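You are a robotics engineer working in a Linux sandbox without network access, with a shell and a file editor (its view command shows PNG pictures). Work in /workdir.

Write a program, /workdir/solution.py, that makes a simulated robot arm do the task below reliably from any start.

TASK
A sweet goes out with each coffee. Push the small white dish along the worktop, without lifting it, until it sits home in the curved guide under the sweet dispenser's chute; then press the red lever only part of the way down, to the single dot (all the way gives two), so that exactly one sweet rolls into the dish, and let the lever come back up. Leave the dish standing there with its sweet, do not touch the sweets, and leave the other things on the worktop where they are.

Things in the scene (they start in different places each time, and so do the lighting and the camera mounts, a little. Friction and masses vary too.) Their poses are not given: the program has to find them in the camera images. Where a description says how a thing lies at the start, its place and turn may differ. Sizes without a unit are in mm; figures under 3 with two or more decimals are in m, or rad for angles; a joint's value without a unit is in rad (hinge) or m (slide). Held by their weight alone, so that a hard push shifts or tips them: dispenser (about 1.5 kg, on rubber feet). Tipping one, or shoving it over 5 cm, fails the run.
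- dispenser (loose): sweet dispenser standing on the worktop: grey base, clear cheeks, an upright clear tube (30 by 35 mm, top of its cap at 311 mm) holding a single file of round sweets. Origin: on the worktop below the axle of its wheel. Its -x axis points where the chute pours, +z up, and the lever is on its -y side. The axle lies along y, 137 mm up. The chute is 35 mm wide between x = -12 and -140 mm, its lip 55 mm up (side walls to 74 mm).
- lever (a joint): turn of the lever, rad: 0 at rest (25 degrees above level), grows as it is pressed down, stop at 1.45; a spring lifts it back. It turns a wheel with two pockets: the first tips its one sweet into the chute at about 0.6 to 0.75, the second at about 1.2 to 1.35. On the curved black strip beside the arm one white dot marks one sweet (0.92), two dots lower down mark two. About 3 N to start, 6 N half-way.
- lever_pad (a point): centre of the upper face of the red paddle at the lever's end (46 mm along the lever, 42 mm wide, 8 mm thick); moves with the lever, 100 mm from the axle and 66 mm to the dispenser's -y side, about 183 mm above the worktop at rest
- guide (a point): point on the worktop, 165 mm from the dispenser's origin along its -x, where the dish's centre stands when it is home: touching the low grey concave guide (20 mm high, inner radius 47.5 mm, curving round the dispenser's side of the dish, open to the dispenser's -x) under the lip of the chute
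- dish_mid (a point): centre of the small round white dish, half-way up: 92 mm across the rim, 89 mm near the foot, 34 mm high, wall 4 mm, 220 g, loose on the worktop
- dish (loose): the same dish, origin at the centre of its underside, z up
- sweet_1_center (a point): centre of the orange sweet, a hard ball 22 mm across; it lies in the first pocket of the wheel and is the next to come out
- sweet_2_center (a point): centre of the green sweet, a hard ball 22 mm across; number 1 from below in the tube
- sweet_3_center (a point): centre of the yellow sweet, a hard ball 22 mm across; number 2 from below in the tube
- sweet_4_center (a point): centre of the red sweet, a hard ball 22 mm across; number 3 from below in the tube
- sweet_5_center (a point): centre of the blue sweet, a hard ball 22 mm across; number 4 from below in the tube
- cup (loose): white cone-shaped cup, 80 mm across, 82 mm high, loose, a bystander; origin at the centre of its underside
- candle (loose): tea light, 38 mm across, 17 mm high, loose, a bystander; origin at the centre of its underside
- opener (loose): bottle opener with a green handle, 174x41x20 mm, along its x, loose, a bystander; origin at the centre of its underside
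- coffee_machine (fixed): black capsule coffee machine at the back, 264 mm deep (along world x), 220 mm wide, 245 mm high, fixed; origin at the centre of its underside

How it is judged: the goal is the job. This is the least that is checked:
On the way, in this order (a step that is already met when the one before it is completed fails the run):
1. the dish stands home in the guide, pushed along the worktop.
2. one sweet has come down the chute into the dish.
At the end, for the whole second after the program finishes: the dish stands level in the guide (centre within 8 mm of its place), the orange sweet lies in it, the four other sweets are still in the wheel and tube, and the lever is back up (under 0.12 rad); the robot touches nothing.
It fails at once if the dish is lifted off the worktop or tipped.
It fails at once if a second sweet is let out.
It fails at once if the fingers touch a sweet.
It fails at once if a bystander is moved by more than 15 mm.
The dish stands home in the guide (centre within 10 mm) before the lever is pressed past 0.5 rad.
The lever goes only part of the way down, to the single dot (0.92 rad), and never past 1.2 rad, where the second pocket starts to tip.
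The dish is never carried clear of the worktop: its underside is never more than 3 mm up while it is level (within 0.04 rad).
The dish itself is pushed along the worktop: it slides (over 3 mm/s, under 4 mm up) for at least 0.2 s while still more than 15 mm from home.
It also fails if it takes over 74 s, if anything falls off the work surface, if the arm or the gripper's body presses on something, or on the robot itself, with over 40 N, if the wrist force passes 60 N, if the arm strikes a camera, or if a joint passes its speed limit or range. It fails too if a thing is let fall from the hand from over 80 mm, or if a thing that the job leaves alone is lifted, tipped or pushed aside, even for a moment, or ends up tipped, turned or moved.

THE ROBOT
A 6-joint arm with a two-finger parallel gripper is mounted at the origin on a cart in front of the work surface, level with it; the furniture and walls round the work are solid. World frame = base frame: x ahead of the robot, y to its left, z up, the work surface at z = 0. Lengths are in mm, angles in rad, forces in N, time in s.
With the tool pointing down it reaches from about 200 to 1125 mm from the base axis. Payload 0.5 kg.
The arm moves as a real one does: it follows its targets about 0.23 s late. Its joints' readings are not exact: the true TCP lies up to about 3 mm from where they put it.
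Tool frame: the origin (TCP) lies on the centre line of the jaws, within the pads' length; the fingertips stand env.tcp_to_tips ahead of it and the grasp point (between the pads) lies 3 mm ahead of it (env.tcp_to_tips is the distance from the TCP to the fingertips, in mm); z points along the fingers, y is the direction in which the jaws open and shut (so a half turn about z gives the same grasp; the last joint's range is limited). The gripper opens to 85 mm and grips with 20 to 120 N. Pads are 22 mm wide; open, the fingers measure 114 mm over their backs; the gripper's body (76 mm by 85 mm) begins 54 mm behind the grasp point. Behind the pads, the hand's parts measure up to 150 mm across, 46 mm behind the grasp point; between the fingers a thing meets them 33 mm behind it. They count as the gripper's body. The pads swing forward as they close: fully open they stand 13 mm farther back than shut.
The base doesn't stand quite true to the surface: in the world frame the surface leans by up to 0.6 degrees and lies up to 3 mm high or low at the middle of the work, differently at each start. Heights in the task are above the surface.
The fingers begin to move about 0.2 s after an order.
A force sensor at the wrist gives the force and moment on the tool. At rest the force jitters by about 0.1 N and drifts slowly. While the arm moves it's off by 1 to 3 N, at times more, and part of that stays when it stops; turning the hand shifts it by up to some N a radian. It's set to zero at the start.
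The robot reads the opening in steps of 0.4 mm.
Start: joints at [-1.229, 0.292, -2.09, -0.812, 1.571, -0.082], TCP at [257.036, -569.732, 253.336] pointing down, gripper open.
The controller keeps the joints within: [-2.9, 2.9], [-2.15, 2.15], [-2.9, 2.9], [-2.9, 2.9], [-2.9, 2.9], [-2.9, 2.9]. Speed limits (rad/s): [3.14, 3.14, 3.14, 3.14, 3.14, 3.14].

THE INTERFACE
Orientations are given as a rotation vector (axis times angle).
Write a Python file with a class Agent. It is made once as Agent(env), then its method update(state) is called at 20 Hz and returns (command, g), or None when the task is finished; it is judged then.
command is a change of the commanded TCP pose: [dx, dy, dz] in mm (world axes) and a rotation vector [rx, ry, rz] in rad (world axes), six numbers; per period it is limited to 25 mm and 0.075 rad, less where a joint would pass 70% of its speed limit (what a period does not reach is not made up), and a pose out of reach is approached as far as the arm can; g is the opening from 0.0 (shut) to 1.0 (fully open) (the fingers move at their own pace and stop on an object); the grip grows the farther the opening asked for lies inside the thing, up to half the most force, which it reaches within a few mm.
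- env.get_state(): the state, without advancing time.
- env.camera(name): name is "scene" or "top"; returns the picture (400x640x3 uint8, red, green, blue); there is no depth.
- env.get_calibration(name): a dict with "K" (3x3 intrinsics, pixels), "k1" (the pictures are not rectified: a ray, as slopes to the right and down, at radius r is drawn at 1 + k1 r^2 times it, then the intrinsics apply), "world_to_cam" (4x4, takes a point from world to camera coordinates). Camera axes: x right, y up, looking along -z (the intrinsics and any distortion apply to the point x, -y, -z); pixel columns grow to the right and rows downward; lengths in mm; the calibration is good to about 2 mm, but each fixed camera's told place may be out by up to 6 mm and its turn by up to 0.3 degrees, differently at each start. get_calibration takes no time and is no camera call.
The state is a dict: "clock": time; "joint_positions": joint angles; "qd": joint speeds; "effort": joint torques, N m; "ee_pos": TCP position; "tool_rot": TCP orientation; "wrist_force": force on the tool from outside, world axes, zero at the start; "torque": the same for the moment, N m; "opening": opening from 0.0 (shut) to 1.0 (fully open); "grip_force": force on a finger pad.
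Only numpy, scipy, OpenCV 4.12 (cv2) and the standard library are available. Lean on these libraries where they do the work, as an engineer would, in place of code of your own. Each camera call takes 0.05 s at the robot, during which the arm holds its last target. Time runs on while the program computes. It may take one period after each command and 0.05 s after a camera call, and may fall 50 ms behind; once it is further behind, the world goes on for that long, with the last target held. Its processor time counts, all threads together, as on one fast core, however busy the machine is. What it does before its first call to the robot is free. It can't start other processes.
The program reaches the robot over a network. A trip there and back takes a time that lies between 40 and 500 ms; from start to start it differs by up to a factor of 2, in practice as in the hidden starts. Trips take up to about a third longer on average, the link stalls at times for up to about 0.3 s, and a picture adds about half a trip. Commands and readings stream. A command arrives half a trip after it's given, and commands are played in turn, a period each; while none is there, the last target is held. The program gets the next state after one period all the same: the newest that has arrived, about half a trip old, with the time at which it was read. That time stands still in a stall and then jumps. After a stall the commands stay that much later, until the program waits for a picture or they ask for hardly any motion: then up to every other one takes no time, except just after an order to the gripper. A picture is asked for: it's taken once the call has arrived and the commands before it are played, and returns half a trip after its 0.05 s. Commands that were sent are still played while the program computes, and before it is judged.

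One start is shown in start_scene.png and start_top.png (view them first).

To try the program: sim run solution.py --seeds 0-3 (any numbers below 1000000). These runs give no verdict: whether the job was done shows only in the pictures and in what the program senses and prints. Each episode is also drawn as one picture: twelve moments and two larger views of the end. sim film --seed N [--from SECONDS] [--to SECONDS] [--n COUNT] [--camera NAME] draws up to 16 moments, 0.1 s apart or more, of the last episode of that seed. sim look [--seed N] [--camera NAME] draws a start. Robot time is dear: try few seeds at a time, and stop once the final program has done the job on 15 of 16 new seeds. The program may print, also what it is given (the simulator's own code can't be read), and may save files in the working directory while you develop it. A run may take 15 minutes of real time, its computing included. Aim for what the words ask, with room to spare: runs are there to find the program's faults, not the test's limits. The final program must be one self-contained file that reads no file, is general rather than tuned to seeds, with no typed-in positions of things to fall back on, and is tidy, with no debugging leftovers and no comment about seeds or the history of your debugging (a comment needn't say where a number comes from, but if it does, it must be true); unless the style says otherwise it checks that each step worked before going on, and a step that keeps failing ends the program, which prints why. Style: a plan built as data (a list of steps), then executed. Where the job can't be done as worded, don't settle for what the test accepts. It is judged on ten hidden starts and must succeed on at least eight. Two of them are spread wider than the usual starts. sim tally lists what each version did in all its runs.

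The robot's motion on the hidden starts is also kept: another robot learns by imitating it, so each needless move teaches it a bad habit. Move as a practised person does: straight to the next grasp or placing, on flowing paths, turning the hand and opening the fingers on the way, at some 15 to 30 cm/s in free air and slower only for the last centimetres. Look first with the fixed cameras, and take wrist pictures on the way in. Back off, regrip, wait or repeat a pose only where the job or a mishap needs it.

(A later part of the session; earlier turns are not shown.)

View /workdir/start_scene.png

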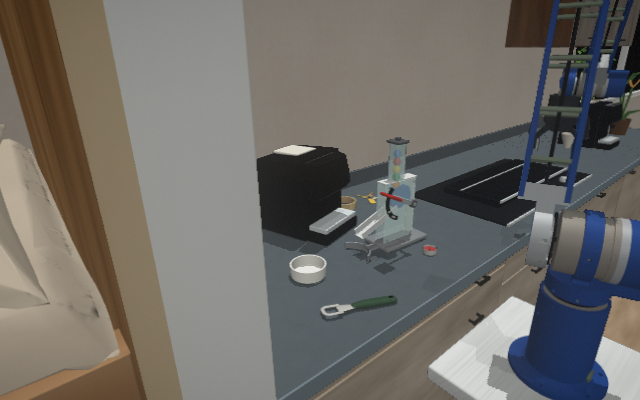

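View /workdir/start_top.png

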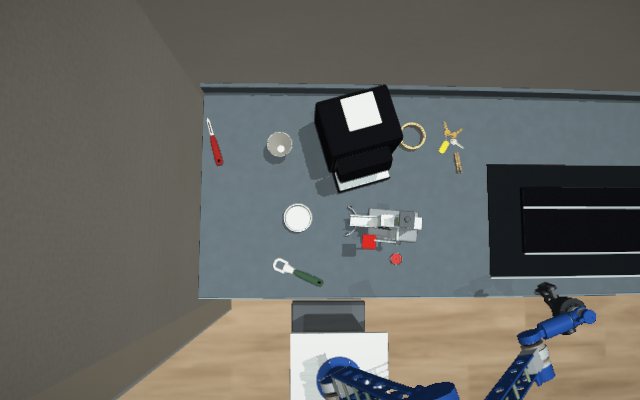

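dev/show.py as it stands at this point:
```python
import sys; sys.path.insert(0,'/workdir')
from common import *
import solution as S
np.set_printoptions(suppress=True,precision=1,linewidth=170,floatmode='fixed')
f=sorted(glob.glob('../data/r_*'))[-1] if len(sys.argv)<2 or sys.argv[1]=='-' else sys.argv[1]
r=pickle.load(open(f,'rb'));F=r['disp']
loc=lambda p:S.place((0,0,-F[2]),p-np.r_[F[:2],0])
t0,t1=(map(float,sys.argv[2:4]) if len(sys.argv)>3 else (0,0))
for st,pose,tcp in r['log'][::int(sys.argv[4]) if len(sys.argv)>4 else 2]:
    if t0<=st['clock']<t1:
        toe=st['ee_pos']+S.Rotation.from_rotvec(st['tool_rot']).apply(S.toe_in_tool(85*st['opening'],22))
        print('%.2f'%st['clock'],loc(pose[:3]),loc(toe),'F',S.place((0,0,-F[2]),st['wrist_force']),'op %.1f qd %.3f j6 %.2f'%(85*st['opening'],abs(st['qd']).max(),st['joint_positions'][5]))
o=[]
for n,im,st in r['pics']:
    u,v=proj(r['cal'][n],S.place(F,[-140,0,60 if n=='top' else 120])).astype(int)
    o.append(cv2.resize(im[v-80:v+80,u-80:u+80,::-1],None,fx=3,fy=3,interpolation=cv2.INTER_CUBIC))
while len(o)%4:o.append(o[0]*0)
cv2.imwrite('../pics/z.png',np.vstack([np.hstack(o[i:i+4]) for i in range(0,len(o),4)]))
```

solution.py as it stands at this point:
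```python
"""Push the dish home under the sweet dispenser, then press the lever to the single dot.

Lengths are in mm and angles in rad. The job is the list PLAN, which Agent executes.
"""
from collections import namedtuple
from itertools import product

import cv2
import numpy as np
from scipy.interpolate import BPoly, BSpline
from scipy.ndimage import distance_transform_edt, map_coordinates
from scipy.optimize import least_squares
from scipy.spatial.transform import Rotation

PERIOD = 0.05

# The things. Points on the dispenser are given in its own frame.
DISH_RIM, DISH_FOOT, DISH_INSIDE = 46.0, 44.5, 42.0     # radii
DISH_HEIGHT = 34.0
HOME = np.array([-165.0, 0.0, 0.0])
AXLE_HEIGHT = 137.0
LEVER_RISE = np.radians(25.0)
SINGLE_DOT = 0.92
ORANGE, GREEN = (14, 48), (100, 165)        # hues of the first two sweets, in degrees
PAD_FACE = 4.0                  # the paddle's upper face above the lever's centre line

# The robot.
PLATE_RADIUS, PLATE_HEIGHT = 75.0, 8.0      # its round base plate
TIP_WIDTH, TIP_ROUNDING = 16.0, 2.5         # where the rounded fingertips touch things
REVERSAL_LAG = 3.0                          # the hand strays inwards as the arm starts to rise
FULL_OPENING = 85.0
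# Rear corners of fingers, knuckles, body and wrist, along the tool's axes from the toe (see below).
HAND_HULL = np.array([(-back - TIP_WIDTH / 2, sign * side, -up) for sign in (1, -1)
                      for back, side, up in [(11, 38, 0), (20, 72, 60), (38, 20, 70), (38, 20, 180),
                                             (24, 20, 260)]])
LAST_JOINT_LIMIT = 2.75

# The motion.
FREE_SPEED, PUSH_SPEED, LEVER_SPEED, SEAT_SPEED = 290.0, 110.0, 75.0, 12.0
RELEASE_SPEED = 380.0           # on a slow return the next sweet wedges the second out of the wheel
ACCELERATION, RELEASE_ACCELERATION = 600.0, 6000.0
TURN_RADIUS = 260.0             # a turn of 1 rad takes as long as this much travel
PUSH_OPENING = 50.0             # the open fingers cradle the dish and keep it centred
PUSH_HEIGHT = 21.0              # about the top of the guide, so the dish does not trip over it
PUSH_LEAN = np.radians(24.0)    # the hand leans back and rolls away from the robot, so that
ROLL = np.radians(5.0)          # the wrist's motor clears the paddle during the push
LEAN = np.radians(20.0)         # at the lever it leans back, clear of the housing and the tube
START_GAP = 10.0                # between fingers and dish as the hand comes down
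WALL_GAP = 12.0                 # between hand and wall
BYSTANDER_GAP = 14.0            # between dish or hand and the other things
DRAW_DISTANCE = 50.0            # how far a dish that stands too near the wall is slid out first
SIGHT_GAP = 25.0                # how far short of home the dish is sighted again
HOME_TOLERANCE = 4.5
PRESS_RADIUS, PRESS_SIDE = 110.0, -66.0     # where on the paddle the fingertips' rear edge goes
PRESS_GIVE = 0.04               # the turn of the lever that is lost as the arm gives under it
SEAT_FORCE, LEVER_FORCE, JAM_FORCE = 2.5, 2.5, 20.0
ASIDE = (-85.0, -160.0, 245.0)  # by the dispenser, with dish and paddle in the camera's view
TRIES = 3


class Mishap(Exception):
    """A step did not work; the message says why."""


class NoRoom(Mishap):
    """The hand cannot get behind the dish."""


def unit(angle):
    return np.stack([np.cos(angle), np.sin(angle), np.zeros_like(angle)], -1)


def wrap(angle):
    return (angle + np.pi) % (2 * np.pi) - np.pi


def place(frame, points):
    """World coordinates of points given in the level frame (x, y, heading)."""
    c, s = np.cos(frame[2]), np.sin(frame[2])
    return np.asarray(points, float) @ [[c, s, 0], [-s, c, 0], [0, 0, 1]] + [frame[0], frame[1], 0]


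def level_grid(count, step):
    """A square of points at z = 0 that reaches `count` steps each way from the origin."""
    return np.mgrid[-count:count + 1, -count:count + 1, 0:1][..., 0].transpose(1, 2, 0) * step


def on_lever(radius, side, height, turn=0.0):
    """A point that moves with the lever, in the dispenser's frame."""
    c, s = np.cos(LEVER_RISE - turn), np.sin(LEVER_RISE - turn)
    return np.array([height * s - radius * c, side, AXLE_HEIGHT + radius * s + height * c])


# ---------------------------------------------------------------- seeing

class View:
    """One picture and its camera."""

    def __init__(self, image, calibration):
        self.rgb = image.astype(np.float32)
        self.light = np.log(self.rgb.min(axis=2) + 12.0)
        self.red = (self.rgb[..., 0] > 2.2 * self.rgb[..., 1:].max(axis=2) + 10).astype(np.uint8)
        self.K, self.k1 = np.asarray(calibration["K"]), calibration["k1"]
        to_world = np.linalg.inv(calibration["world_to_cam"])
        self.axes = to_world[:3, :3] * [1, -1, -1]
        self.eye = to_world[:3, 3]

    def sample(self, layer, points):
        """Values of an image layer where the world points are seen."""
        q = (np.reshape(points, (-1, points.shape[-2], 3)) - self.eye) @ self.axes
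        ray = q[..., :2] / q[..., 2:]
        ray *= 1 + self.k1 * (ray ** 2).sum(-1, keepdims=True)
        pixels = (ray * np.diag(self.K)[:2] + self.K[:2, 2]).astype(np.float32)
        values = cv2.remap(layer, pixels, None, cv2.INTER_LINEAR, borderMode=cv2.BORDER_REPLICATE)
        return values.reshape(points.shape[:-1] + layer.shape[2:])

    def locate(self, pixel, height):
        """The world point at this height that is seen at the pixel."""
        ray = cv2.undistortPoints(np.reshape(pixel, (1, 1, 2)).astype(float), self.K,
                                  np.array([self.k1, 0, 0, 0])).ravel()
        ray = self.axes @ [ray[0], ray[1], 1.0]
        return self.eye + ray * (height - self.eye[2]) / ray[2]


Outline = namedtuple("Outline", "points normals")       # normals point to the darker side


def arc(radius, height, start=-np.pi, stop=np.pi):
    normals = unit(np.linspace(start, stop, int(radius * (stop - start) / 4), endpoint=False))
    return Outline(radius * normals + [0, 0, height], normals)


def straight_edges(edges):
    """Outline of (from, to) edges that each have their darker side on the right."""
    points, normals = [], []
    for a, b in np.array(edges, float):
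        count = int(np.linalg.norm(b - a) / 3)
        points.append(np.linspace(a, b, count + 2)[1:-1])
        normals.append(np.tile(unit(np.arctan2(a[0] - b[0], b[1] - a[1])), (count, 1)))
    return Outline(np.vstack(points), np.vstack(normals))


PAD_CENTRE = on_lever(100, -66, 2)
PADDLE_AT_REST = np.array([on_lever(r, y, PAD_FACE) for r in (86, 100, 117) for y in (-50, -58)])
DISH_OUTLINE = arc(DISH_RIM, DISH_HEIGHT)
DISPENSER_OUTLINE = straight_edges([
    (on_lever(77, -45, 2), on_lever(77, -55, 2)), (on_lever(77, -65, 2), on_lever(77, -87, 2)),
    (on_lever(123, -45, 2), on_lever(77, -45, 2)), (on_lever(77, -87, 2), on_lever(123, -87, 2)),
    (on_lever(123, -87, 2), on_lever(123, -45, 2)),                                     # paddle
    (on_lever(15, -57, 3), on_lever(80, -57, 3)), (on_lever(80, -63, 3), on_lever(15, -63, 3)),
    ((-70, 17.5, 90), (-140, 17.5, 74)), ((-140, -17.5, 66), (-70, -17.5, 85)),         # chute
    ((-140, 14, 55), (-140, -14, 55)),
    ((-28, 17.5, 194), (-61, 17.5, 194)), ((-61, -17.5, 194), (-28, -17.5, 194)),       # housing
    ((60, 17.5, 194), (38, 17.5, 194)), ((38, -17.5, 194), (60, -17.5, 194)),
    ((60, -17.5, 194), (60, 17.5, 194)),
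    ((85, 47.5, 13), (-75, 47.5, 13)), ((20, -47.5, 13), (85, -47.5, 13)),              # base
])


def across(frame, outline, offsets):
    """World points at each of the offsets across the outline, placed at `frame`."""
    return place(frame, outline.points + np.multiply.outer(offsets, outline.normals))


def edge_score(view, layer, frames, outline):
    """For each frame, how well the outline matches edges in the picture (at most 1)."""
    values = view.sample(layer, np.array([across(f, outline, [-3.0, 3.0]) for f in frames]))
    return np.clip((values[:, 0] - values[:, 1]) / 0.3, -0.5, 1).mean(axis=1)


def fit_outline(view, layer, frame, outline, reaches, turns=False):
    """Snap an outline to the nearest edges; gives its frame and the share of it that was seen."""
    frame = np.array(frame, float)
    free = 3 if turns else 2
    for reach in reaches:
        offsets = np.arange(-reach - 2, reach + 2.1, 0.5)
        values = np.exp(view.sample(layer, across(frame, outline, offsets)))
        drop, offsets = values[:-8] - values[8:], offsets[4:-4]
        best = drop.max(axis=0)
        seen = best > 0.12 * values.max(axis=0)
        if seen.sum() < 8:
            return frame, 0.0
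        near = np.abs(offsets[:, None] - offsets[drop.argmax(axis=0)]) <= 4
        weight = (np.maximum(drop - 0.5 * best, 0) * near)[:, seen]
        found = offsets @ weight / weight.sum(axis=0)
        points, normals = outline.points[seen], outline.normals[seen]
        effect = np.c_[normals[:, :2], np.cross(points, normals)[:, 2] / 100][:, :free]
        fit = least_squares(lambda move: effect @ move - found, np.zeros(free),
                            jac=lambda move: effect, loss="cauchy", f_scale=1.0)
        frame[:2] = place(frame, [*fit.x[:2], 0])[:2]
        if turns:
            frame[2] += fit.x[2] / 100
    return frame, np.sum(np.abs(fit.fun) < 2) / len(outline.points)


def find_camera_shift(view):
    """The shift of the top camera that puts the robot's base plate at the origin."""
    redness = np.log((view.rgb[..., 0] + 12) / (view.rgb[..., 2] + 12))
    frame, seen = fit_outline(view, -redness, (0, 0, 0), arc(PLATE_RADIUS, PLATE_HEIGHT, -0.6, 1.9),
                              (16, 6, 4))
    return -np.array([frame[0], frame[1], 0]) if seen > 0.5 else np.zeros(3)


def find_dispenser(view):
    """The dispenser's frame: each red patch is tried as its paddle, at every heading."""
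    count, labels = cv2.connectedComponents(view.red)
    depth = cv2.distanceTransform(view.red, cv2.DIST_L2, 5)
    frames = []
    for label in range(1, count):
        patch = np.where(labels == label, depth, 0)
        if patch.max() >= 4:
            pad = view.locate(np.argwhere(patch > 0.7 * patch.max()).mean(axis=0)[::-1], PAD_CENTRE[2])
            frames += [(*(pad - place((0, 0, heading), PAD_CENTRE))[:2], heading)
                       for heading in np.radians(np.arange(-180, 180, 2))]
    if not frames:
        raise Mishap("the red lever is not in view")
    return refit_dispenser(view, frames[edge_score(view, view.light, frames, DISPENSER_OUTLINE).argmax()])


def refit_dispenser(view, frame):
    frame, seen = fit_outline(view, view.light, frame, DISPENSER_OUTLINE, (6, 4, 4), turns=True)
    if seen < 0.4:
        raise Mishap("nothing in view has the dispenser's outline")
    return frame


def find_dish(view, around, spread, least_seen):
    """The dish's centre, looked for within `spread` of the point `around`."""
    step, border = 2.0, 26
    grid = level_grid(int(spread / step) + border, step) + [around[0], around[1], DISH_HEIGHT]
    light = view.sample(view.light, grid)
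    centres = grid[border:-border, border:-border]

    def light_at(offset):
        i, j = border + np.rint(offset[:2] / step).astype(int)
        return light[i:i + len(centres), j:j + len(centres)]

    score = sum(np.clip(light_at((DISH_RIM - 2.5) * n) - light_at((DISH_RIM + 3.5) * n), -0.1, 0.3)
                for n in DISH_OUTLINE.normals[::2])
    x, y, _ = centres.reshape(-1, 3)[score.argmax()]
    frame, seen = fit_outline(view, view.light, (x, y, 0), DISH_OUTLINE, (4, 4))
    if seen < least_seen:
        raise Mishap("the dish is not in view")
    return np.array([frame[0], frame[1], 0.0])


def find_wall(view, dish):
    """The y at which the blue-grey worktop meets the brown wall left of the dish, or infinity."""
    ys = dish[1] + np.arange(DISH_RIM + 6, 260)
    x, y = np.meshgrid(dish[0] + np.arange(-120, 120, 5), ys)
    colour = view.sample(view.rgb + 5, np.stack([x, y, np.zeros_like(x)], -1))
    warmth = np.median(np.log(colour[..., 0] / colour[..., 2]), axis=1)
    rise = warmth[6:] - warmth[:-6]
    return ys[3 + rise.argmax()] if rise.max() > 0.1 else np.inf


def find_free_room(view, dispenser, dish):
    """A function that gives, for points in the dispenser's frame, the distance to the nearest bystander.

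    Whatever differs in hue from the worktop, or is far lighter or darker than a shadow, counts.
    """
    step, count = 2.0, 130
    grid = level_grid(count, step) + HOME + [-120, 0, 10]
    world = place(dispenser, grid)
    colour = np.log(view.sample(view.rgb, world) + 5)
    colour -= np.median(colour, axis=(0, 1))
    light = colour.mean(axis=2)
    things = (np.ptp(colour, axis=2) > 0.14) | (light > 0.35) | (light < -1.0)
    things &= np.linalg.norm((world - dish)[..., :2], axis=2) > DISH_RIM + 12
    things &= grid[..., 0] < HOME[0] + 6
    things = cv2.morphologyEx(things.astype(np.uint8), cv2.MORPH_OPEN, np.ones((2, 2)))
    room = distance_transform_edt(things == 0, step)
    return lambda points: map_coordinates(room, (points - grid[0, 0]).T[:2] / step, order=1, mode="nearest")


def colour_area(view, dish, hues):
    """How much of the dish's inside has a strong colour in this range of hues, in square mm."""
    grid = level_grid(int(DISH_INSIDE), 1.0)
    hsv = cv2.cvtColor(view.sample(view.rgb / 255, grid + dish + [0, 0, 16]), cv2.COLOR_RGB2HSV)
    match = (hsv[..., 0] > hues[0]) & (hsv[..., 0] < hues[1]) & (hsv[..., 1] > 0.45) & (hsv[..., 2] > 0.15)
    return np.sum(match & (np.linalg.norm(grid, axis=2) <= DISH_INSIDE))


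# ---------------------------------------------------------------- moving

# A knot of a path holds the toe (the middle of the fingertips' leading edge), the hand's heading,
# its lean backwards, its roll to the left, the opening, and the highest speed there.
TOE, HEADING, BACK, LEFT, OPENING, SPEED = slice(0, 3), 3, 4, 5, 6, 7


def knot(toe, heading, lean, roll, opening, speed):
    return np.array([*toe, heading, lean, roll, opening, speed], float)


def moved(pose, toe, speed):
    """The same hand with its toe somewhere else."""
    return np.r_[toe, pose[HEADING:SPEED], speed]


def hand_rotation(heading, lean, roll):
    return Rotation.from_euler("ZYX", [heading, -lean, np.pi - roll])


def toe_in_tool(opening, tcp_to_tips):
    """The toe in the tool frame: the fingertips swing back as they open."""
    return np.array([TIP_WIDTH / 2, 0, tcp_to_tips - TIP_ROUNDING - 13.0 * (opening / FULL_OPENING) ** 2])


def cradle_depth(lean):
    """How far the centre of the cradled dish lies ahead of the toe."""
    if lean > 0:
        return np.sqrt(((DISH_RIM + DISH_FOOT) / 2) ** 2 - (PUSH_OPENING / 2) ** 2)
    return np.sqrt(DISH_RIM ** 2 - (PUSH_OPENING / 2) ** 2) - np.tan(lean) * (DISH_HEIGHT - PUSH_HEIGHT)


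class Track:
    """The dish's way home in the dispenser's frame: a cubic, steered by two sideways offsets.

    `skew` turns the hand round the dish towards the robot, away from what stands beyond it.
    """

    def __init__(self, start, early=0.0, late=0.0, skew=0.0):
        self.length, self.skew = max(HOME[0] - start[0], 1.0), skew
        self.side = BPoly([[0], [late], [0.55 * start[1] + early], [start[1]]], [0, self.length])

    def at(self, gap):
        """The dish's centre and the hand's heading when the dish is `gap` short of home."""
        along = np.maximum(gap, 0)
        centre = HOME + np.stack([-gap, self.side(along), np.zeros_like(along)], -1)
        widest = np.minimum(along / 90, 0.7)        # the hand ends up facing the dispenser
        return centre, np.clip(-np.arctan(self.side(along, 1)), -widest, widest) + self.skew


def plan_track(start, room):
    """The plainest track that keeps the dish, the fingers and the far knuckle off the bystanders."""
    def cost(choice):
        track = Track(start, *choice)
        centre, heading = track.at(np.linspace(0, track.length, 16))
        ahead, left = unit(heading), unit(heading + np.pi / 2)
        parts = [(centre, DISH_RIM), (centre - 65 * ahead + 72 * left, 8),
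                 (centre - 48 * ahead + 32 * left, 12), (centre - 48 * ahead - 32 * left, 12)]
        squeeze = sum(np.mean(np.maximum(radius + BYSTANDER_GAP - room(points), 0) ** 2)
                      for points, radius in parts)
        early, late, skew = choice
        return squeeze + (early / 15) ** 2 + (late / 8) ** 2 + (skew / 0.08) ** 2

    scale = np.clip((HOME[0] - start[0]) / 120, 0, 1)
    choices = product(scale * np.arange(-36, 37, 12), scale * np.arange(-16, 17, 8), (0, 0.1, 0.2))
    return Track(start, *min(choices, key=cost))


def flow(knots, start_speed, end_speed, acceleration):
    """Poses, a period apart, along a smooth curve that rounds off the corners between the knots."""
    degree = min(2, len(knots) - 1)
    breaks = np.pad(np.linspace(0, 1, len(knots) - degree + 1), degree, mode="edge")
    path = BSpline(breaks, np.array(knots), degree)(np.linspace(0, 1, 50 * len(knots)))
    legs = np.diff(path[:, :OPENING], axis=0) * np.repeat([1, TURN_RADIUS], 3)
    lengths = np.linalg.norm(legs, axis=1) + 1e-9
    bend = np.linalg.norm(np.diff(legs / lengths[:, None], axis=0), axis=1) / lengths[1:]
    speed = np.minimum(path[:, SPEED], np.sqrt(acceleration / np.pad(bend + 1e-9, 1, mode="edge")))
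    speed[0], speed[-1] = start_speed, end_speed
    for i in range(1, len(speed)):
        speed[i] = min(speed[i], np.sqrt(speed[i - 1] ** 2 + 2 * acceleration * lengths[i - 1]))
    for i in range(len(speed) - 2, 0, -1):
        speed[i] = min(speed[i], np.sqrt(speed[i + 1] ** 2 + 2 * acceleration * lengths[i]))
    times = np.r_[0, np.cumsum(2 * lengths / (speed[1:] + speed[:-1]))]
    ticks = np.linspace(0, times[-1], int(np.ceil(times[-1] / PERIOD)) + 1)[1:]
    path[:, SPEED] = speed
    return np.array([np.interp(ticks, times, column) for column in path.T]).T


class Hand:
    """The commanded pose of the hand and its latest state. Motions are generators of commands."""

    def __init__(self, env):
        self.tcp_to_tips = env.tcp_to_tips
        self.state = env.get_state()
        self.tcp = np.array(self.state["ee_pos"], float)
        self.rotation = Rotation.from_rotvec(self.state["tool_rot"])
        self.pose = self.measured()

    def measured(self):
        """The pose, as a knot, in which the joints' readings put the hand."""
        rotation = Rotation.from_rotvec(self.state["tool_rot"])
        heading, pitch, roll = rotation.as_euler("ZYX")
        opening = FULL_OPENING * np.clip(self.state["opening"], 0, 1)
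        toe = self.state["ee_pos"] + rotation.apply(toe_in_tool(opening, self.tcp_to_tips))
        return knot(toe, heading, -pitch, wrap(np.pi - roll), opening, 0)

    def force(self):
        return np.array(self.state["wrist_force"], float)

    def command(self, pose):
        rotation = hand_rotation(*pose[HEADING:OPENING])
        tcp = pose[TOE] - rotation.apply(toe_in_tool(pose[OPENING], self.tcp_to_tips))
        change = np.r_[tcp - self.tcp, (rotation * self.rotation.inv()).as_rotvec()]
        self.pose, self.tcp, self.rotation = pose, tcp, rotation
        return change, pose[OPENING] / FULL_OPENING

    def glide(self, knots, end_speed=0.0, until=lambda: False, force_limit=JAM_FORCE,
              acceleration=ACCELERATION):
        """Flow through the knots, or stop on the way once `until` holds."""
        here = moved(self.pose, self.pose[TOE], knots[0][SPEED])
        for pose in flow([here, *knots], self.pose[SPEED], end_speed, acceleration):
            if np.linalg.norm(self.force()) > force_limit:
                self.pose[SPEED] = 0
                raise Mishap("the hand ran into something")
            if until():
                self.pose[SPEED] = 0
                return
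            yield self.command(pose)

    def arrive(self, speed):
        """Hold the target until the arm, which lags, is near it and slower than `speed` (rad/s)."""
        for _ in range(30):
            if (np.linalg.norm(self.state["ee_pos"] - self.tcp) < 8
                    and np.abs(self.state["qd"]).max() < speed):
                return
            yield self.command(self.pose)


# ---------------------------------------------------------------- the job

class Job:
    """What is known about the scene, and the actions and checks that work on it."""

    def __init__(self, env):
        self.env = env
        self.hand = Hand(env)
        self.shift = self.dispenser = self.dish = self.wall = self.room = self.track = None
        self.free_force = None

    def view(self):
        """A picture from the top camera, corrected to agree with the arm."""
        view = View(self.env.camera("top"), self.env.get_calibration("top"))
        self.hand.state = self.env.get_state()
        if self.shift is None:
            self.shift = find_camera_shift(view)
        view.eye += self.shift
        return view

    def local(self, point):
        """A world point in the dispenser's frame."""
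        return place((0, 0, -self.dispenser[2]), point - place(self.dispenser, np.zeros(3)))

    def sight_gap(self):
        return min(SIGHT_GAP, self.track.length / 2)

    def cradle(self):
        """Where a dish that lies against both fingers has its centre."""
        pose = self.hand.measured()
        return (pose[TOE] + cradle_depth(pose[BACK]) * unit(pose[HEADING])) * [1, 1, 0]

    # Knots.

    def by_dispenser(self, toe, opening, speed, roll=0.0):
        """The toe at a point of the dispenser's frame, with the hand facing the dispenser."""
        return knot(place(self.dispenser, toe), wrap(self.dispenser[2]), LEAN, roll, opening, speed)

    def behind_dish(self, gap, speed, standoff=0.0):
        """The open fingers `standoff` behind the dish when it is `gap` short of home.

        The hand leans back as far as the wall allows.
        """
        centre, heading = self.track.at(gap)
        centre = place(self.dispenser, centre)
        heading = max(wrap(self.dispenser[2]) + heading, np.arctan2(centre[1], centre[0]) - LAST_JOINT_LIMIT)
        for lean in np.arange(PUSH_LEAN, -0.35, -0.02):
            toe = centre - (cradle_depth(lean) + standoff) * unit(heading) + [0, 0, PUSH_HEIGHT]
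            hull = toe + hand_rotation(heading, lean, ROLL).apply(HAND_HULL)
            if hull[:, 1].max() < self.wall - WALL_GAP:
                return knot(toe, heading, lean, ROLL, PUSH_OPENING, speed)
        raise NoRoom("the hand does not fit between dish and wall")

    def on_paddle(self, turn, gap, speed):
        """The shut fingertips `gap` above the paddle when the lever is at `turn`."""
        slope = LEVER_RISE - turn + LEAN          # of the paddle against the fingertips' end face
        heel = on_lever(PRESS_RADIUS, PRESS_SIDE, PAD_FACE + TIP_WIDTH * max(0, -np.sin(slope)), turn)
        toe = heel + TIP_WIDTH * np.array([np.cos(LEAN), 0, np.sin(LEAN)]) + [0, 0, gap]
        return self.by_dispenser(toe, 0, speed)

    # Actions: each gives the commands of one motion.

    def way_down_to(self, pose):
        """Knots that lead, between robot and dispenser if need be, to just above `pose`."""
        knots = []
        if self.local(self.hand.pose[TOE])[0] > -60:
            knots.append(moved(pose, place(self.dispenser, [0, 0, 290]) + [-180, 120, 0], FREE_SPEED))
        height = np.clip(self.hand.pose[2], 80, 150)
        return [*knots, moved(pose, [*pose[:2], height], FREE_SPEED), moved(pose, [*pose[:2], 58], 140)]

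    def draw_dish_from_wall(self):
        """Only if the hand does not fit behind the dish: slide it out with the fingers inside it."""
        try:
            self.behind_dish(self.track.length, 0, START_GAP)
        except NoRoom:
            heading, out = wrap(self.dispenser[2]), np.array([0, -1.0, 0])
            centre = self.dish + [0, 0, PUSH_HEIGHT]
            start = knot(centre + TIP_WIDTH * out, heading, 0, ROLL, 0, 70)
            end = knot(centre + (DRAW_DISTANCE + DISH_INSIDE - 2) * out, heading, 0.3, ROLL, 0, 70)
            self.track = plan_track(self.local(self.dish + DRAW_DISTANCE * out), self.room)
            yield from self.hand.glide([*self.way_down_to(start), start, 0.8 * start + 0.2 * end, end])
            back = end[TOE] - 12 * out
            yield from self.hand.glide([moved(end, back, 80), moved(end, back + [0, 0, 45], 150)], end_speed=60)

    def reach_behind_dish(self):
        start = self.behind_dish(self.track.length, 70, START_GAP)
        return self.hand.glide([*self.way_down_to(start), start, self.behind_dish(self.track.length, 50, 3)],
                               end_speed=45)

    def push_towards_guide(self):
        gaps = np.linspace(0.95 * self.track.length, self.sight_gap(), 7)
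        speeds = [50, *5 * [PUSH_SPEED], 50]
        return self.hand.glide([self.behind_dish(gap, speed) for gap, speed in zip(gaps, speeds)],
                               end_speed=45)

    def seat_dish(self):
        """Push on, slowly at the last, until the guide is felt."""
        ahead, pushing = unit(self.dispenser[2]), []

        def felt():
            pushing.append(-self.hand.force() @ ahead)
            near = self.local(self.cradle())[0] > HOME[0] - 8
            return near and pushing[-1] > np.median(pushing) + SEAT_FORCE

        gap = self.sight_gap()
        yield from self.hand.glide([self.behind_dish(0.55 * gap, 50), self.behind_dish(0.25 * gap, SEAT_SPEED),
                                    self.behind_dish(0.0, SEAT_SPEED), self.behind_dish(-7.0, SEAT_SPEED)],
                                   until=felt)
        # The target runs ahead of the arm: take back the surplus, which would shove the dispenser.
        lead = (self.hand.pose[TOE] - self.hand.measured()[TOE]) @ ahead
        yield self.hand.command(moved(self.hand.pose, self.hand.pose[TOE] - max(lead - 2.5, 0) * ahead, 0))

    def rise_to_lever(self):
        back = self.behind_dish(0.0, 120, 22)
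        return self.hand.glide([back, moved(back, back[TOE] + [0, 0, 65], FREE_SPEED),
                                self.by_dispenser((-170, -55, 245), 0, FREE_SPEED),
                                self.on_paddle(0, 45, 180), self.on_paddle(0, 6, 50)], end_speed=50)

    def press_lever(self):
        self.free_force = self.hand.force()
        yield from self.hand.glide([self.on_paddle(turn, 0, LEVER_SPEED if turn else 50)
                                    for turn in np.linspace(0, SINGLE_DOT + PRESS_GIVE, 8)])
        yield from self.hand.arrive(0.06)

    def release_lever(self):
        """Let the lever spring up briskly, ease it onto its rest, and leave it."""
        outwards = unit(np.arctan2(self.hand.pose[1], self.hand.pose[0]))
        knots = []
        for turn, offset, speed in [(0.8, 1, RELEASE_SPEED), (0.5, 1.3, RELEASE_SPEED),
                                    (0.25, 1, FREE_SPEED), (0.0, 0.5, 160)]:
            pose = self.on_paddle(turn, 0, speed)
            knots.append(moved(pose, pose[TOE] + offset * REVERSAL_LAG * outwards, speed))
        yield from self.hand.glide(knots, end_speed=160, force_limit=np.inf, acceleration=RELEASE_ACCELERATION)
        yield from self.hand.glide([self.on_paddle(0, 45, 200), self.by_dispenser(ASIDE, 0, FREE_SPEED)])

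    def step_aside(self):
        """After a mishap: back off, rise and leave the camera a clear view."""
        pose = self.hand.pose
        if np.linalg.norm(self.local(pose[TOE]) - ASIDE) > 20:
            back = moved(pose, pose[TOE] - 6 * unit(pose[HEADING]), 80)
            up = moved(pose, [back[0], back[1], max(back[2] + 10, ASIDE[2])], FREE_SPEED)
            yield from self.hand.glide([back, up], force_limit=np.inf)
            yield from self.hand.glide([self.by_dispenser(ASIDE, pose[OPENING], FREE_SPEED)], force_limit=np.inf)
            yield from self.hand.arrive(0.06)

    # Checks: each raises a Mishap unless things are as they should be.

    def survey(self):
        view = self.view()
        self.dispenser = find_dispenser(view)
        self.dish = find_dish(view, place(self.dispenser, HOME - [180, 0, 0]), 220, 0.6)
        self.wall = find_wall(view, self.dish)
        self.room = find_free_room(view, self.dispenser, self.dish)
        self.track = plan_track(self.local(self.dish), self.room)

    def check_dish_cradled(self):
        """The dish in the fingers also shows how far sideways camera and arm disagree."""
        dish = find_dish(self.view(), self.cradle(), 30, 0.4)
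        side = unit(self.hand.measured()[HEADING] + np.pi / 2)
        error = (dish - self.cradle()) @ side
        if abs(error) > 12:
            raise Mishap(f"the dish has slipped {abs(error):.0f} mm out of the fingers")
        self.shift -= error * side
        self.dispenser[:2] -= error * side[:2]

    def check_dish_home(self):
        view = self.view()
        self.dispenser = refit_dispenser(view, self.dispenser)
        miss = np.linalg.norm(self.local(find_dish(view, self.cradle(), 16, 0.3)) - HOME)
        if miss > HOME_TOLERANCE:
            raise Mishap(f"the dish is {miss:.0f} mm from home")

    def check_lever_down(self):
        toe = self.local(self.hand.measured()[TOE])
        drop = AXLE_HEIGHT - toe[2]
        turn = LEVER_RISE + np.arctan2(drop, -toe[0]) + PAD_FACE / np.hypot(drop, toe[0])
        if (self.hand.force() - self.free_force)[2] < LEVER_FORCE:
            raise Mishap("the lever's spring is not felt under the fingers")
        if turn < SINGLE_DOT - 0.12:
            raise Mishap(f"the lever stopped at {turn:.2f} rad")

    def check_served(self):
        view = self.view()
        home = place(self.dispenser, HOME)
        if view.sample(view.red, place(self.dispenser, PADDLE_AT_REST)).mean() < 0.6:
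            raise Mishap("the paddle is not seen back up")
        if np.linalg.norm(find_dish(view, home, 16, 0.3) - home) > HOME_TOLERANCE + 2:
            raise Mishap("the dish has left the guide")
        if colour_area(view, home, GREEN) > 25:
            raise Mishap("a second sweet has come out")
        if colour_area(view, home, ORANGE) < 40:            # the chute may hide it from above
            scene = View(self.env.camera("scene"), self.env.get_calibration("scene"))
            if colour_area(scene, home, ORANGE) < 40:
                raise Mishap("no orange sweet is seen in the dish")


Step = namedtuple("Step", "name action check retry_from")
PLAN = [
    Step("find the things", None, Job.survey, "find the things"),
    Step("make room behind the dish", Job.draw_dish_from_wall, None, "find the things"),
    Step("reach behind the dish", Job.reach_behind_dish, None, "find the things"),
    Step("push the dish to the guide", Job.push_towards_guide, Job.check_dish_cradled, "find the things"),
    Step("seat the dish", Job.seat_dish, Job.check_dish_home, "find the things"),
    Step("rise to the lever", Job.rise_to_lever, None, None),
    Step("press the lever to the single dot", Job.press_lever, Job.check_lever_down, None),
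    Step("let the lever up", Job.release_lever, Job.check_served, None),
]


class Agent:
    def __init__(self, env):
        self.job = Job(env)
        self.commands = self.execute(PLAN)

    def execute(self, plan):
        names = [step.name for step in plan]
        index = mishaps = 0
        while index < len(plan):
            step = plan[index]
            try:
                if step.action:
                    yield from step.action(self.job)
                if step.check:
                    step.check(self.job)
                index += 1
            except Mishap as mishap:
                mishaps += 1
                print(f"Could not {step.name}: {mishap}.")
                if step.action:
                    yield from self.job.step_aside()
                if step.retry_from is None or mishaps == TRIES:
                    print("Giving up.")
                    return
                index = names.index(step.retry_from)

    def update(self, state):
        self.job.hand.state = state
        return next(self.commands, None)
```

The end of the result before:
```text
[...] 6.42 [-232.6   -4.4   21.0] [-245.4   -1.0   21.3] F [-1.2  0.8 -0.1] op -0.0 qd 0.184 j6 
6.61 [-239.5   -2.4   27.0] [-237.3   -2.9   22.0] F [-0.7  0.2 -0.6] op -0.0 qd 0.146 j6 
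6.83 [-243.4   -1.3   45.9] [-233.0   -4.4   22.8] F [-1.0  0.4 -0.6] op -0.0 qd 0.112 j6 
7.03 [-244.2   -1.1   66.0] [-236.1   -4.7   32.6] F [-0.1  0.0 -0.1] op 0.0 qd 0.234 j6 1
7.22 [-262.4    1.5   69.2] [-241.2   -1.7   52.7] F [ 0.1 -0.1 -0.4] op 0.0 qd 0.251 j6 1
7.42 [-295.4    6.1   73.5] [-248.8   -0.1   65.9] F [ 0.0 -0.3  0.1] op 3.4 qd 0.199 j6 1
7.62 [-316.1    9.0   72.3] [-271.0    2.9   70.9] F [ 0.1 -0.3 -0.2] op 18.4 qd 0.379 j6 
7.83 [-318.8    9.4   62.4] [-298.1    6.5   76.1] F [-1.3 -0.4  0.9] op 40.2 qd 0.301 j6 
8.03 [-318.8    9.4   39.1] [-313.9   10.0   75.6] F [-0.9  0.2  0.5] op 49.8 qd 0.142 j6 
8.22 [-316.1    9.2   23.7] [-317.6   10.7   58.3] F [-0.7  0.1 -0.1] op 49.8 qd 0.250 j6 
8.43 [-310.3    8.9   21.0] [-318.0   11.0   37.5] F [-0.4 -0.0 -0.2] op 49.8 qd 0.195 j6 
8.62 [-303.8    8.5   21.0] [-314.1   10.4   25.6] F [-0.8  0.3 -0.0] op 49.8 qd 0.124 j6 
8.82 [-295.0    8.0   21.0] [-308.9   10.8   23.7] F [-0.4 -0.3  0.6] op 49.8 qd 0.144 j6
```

```bash
cd /workdir; python3 - <<'E'
s=open('solution.py').read()
def rep(x,y):
    global s
    assert x in s,x
    s=s.replace(x,y)
def between(a,b,y):
    global s
    i=s.index(a);j=s.index(b,i);s=s[:i]+y+s[j:]
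rep("ACCELERATION, RELEASE_ACCELERATION = 600.0, 6000.0","ACCELERATION = 600.0")
rep("acceleration=RELEASE_ACCELERATION","acceleration=np.inf")
rep("speed, roll=0.0):","speed):");rep("LEAN, roll, opening, speed)","LEVER_LEAN, 0, opening, speed)")
rep("\nLEAN = np.radians(20.0)         # at","\nLEVER_LEAN = np.radians(20.0)   # at")
rep("LEVER_RISE - turn + LEAN          #","LEVER_RISE - turn + LEVER_LEAN      #");rep("[np.cos(LEAN), 0, np.sin(LEAN)]","[np.cos(LEVER_LEAN), 0, np.sin(LEVER_LEAN)]")
rep("TOE, HEADING, BACK, LEFT, OPENING, SPEED = slice(0, 3), 3, 4, 5, 6, 7","TOE, HEADING, LEAN, OPENING, SPEED = slice(0, 3), 3, 4, 6, 7");rep("pose[BACK]","pose[LEAN]")
rep("LEVER_FORCE, JAM_FORCE = 2.5, 2.5,","LEVER_FORCE, JAM_FORCE = 2.5, 2.0,")
rep("RELEASE_SPEED = 380.0           # on a slow return the next sweet wedges the second out of the wheel","RELEASE_SPEED = 380.0           # on a slow return the third sweet wedges the second out of the wheel")
between("    def draw_dish_from_wall","    def reach_behind_dish",'''    def draw_dish_from_wall(self):
        """Only if the hand does not fit behind the dish: slide it out with the fingers inside it."""
        try:
            self.behind_dish(self.track.length, 0, START_GAP)
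        except NoRoom:
            heading, out = wrap(self.dispenser[2]), np.array([0, -1.0, 0])
            centre = self.dish + [0, 0, PUSH_HEIGHT]
            start = knot(centre + TIP_WIDTH * out, heading, 0, ROLL, 0, 70)
            end = knot(centre + (DRAW_DISTANCE + DISH_INSIDE - 2) * out, heading, 0.3, ROLL, 0, 70)
            yield from self.hand.glide([*self.way_down_to(start), start, 0.8 * start + 0.2 * end, end])
            yield from self.hand.arrive(0.1)
            self.dish = find_dish(self.view(), self.dish + DRAW_DISTANCE * out, 16, 0.25)
            self.track = plan_track(self.local(self.dish), self.room)
            back = end[TOE] - 12 * out
            yield from self.hand.glide([moved(end, back, 80), moved(end, back + [0, 0, 45], 150)], 60)

''')
rep('''        yield from self.hand.glide([self.behind_dish(0.55 * gap, 50), self.behind_dish(0.25 * gap, SEAT_SPEED),
                                    self.behind_dish(0.0, SEAT_SPEED), self.behind_dish(-7.0, SEAT_SPEED)],
                                   until=felt)
''','''        creep = [self.behind_dish(short, SEAT_SPEED) for short in (0.25 * gap, 0.0, -7.0)]
        yield from self.hand.glide([self.behind_dish(0.55 * gap, 50), *creep], until=felt)
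''')
between("        pose = self.hand.pose\n        if np.linalg.norm(self.local(pose[TOE]) - ASIDE)","    # Checks",'''        pose = self.hand.pose
        back = moved(pose, pose[TOE] - 6 * unit(pose[HEADING]), 80)
        up = moved(pose, [back[0], back[1], max(back[2] + 10, ASIDE[2])], FREE_SPEED)
        yield from self.hand.glide([back, up], force_limit=np.inf)
        yield from self.hand.glide([self.by_dispenser(ASIDE, pose[OPENING], FREE_SPEED)], force_limit=np.inf)
        yield from self.hand.arrive(0.06)

''')
rep('''        yield from self.hand.glide([self.on_paddle(0, 45, 200), self.by_dispenser(ASIDE, 0, FREE_SPEED)])
''','''        yield from self.hand.glide([self.on_paddle(0, 45, 200), self.by_dispenser(ASIDE, 0, FREE_SPEED)],
                                   force_limit=np.inf)
''')
between("Step = namedtuple","    def update",'''# Every motion towards the things also stops at an unexpected force. After a mishap the step's recovery
# is run, and the plan starts over if the step allows it. The lever is never pressed twice, since that
# could let out a second sweet.
Step = namedtuple("Step", "name action check recovery start_over")
PLAN = [
    Step("find the things", None, Job.survey, None, True),
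    Step("make room behind the dish", Job.draw_dish_from_wall, None, Job.step_aside, True),
    Step("reach behind the dish", Job.reach_behind_dish, None, Job.step_aside, True),
    Step("push the dish to the guide", Job.push_towards_guide, Job.check_dish_cradled, Job.step_aside, True),
    Step("seat the dish", Job.seat_dish, Job.check_dish_home, Job.step_aside, True),
    Step("rise to the lever", Job.rise_to_lever, None, Job.step_aside, False),
    Step("press the lever to the dot", Job.press_lever, Job.check_lever_down, Job.release_lever, False),
    Step("let the lever up", Job.release_lever, Job.check_served, None, False),
]


class Agent:
    def __init__(self, env):
        self.job = Job(env)
        self.commands = self.execute(PLAN)

    def execute(self, plan):
        for _ in range(TRIES):
            try:
                for step in plan:
                    if step.action:
                        yield from step.action(self.job)
                    if step.check:
                        step.check(self.job)
                print("The dish is home with the orange sweet in it, and the lever is back up.")
                return
            except Mishap as mishap:
                print(f"Step '{step.name}' failed: {mishap}.")
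                if step.recovery:
                    yield from step.recovery(self.job)
                if not step.start_over:
                    break
        print("Giving up.")

''')
open('solution.py','w').write(s)
E
cat solution.py dev/tail.py > dev/logged.py; cat >> dev/logged.py <<'E'
WALL_GAP=32
def once(i):
    c=PLAN[i].check; n=[]
    def f(s):
        c(s)
        if not n: n.append(1); raise Mishap("injected")
    PLAN[i]=PLAN[i]._replace(check=f)
once(3);once(4)
E
sim run dev/logged.py --seeds 12; cd dev; python3 show.py >/dev/null
```

View /workdir/pics/z.png

```text
seed 12: ran (28.65 s, 0.32 s of it while the program computed)
  peaks (forces smoothed over 0.04 s; joint_speed as a share of its limit): {'wrist_N': 8.67, 'joint_speed': 0.28}
  printed:
    disp [568.72  18.45  -1.6 ] dish [593. 341.   0.] wall 459.5465566897179
    Step 'push the dish to the guide' failed: injected.
    disp [567.71  18.48  -1.6 ] dish [575. 207.   0.] wall 459.9999067320656
    Step 'seat the dish' failed: injected.
    disp [567.11  18.95  -1.6 ] dish [573. 184.   0.] wall inf
    The dish is home with the orange sweet in it, and the lever is back up.
    /workdir/data/r_1799220021_2562.pkl
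seed 12 drawn, picture: /workdir/pics/film_49_12.png
1 run
```

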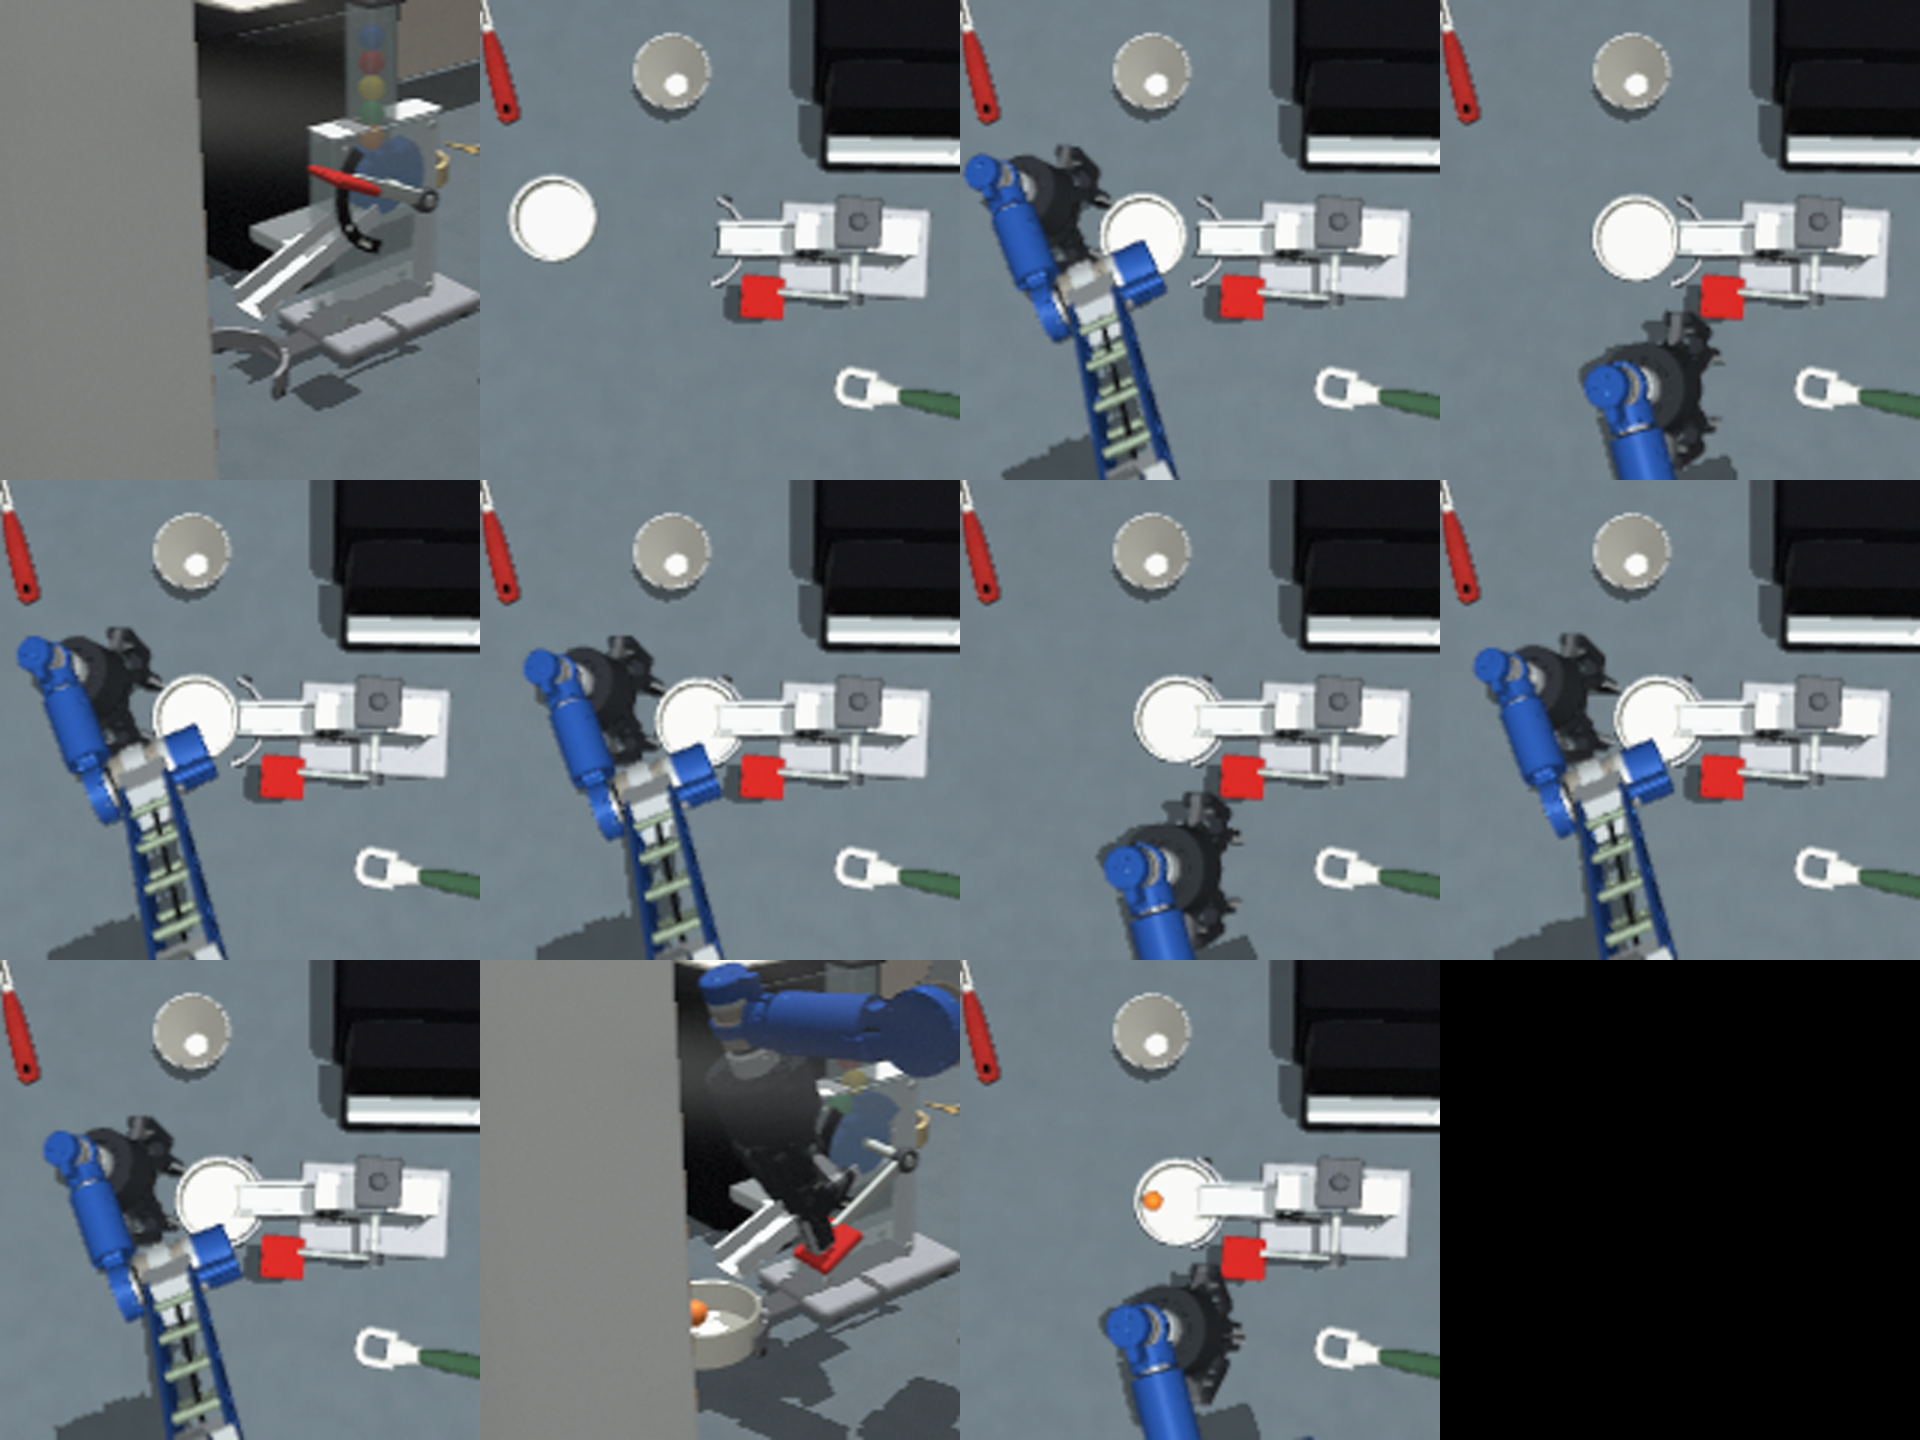

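```bash
cd /workdir; sed -i 's/self.cradle(), 30, 0.4)/self.cradle(), 30, 0.3)/' solution.py; cat solution.py dev/tail.py > dev/logged.py; echo "WALL_GAP=30" >> dev/logged.py; sim run dev/logged.py --seeds 1 | grep -v drawn; sim run solution.py --seeds 1000-1007
```

```text
seed 1: ran (18.69 s, 0.14 s of it while the program computed)
  peaks (forces smoothed over 0.04 s; joint_speed as a share of its limit): {'wrist_N': 9.14, 'joint_speed': 0.32}
  printed:
    disp [499.41  50.26  -1.3 ] dish [431. 363.   0.] wall 461.5465579785047
    The dish is home with the orange sweet in it, and the lever is back up.
    /workdir/data/r_1799220114_2609.pkl
1 run
seed 1000: ran (16.58 s, 0.14 s of it while the program computed)
  peaks (forces smoothed over 0.04 s; joint_speed as a share of its limit): {'wrist_N': 8.82, 'joint_speed': 0.38}
  printed:
    The dish is home with the orange sweet in it, and the lever is back up.
seed 1001: ran (14.77 s, 0.12 s of it while the program computed)
  peaks (forces smoothed over 0.04 s; joint_speed as a share of its limit): {'wrist_N': 8.82, 'joint_speed': 0.31}
  printed:
    The dish is home with the orange sweet in it, and the lever is back up.
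seed 1002: ran (14.86 s, 0.14 s of it while the program computed)
  peaks (forces smoothed over 0.04 s; joint_speed as a share of its limit): {'wrist_N': 8.25, 'joint_speed': 0.32}
  printed:
    The dish is home with the orange sweet in it, and the lever is back up.
seed 1003: ran (15.25 s, 0.15 s of it while the program computed)
  peaks (forces smoothed over 0.04 s; joint_speed as a share of its limit): {'wrist_N': 8.2, 'joint_speed': 0.34}
  printed:
    The dish is home with the orange sweet in it, and the lever is back up.
seed 1004: ran (14.5 s, 0.14 s of it while the program computed)
  peaks (forces smoothed over 0.04 s; joint_speed as a share of its limit): {'wrist_N': 8.61, 'joint_speed': 0.32}
  printed:
    The dish is home with the orange sweet in it, and the lever is back up.
seed 1005: ran (14.49 s, 0.12 s of it while the program computed)
  peaks (forces smoothed over 0.04 s; joint_speed as a share of its limit): {'wrist_N': 7.96, 'joint_speed': 0.33}
  printed:
    The dish is home with the orange sweet in it, and the lever is back up.
seed 1006: ran (15.31 s, 0.07 s of it while the program computed)
  peaks (forces smoothed over 0.04 s; joint_speed as a share of its limit): {'wrist_N': 8.06, 'joint_speed': 0.3}
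  printed:
    The dish is home with the orange sweet in it, and the lever is back up.
seed 1007: ran (14.82 s, 0.09 s of it while the program computed)
  peaks (forces smoothed over 0.04 s; joint_speed as a share of its limit): {'wrist_N': 8.03, 'joint_speed': 0.36}
  printed:
    The dish is home with the orange sweet in it, and the lever is back up.
seed 1000 drawn, picture: /workdir/pics/film_58_1000.png
seed 1001 drawn, picture: /workdir/pics/film_58_1001.png
seed 1002 drawn, picture: /workdir/pics/film_58_1002.png
seed 1003 drawn, picture: /workdir/pics/film_58_1003.png
seed 1004 drawn, picture: /workdir/pics/film_58_1004.png
seed 1005 drawn, picture: /workdir/pics/film_58_1005.png
seed 1006 drawn, picture: /workdir/pics/film_58_1006.png
seed 1007 drawn, picture: /workdir/pics/film_58_1007.png
8 run
```

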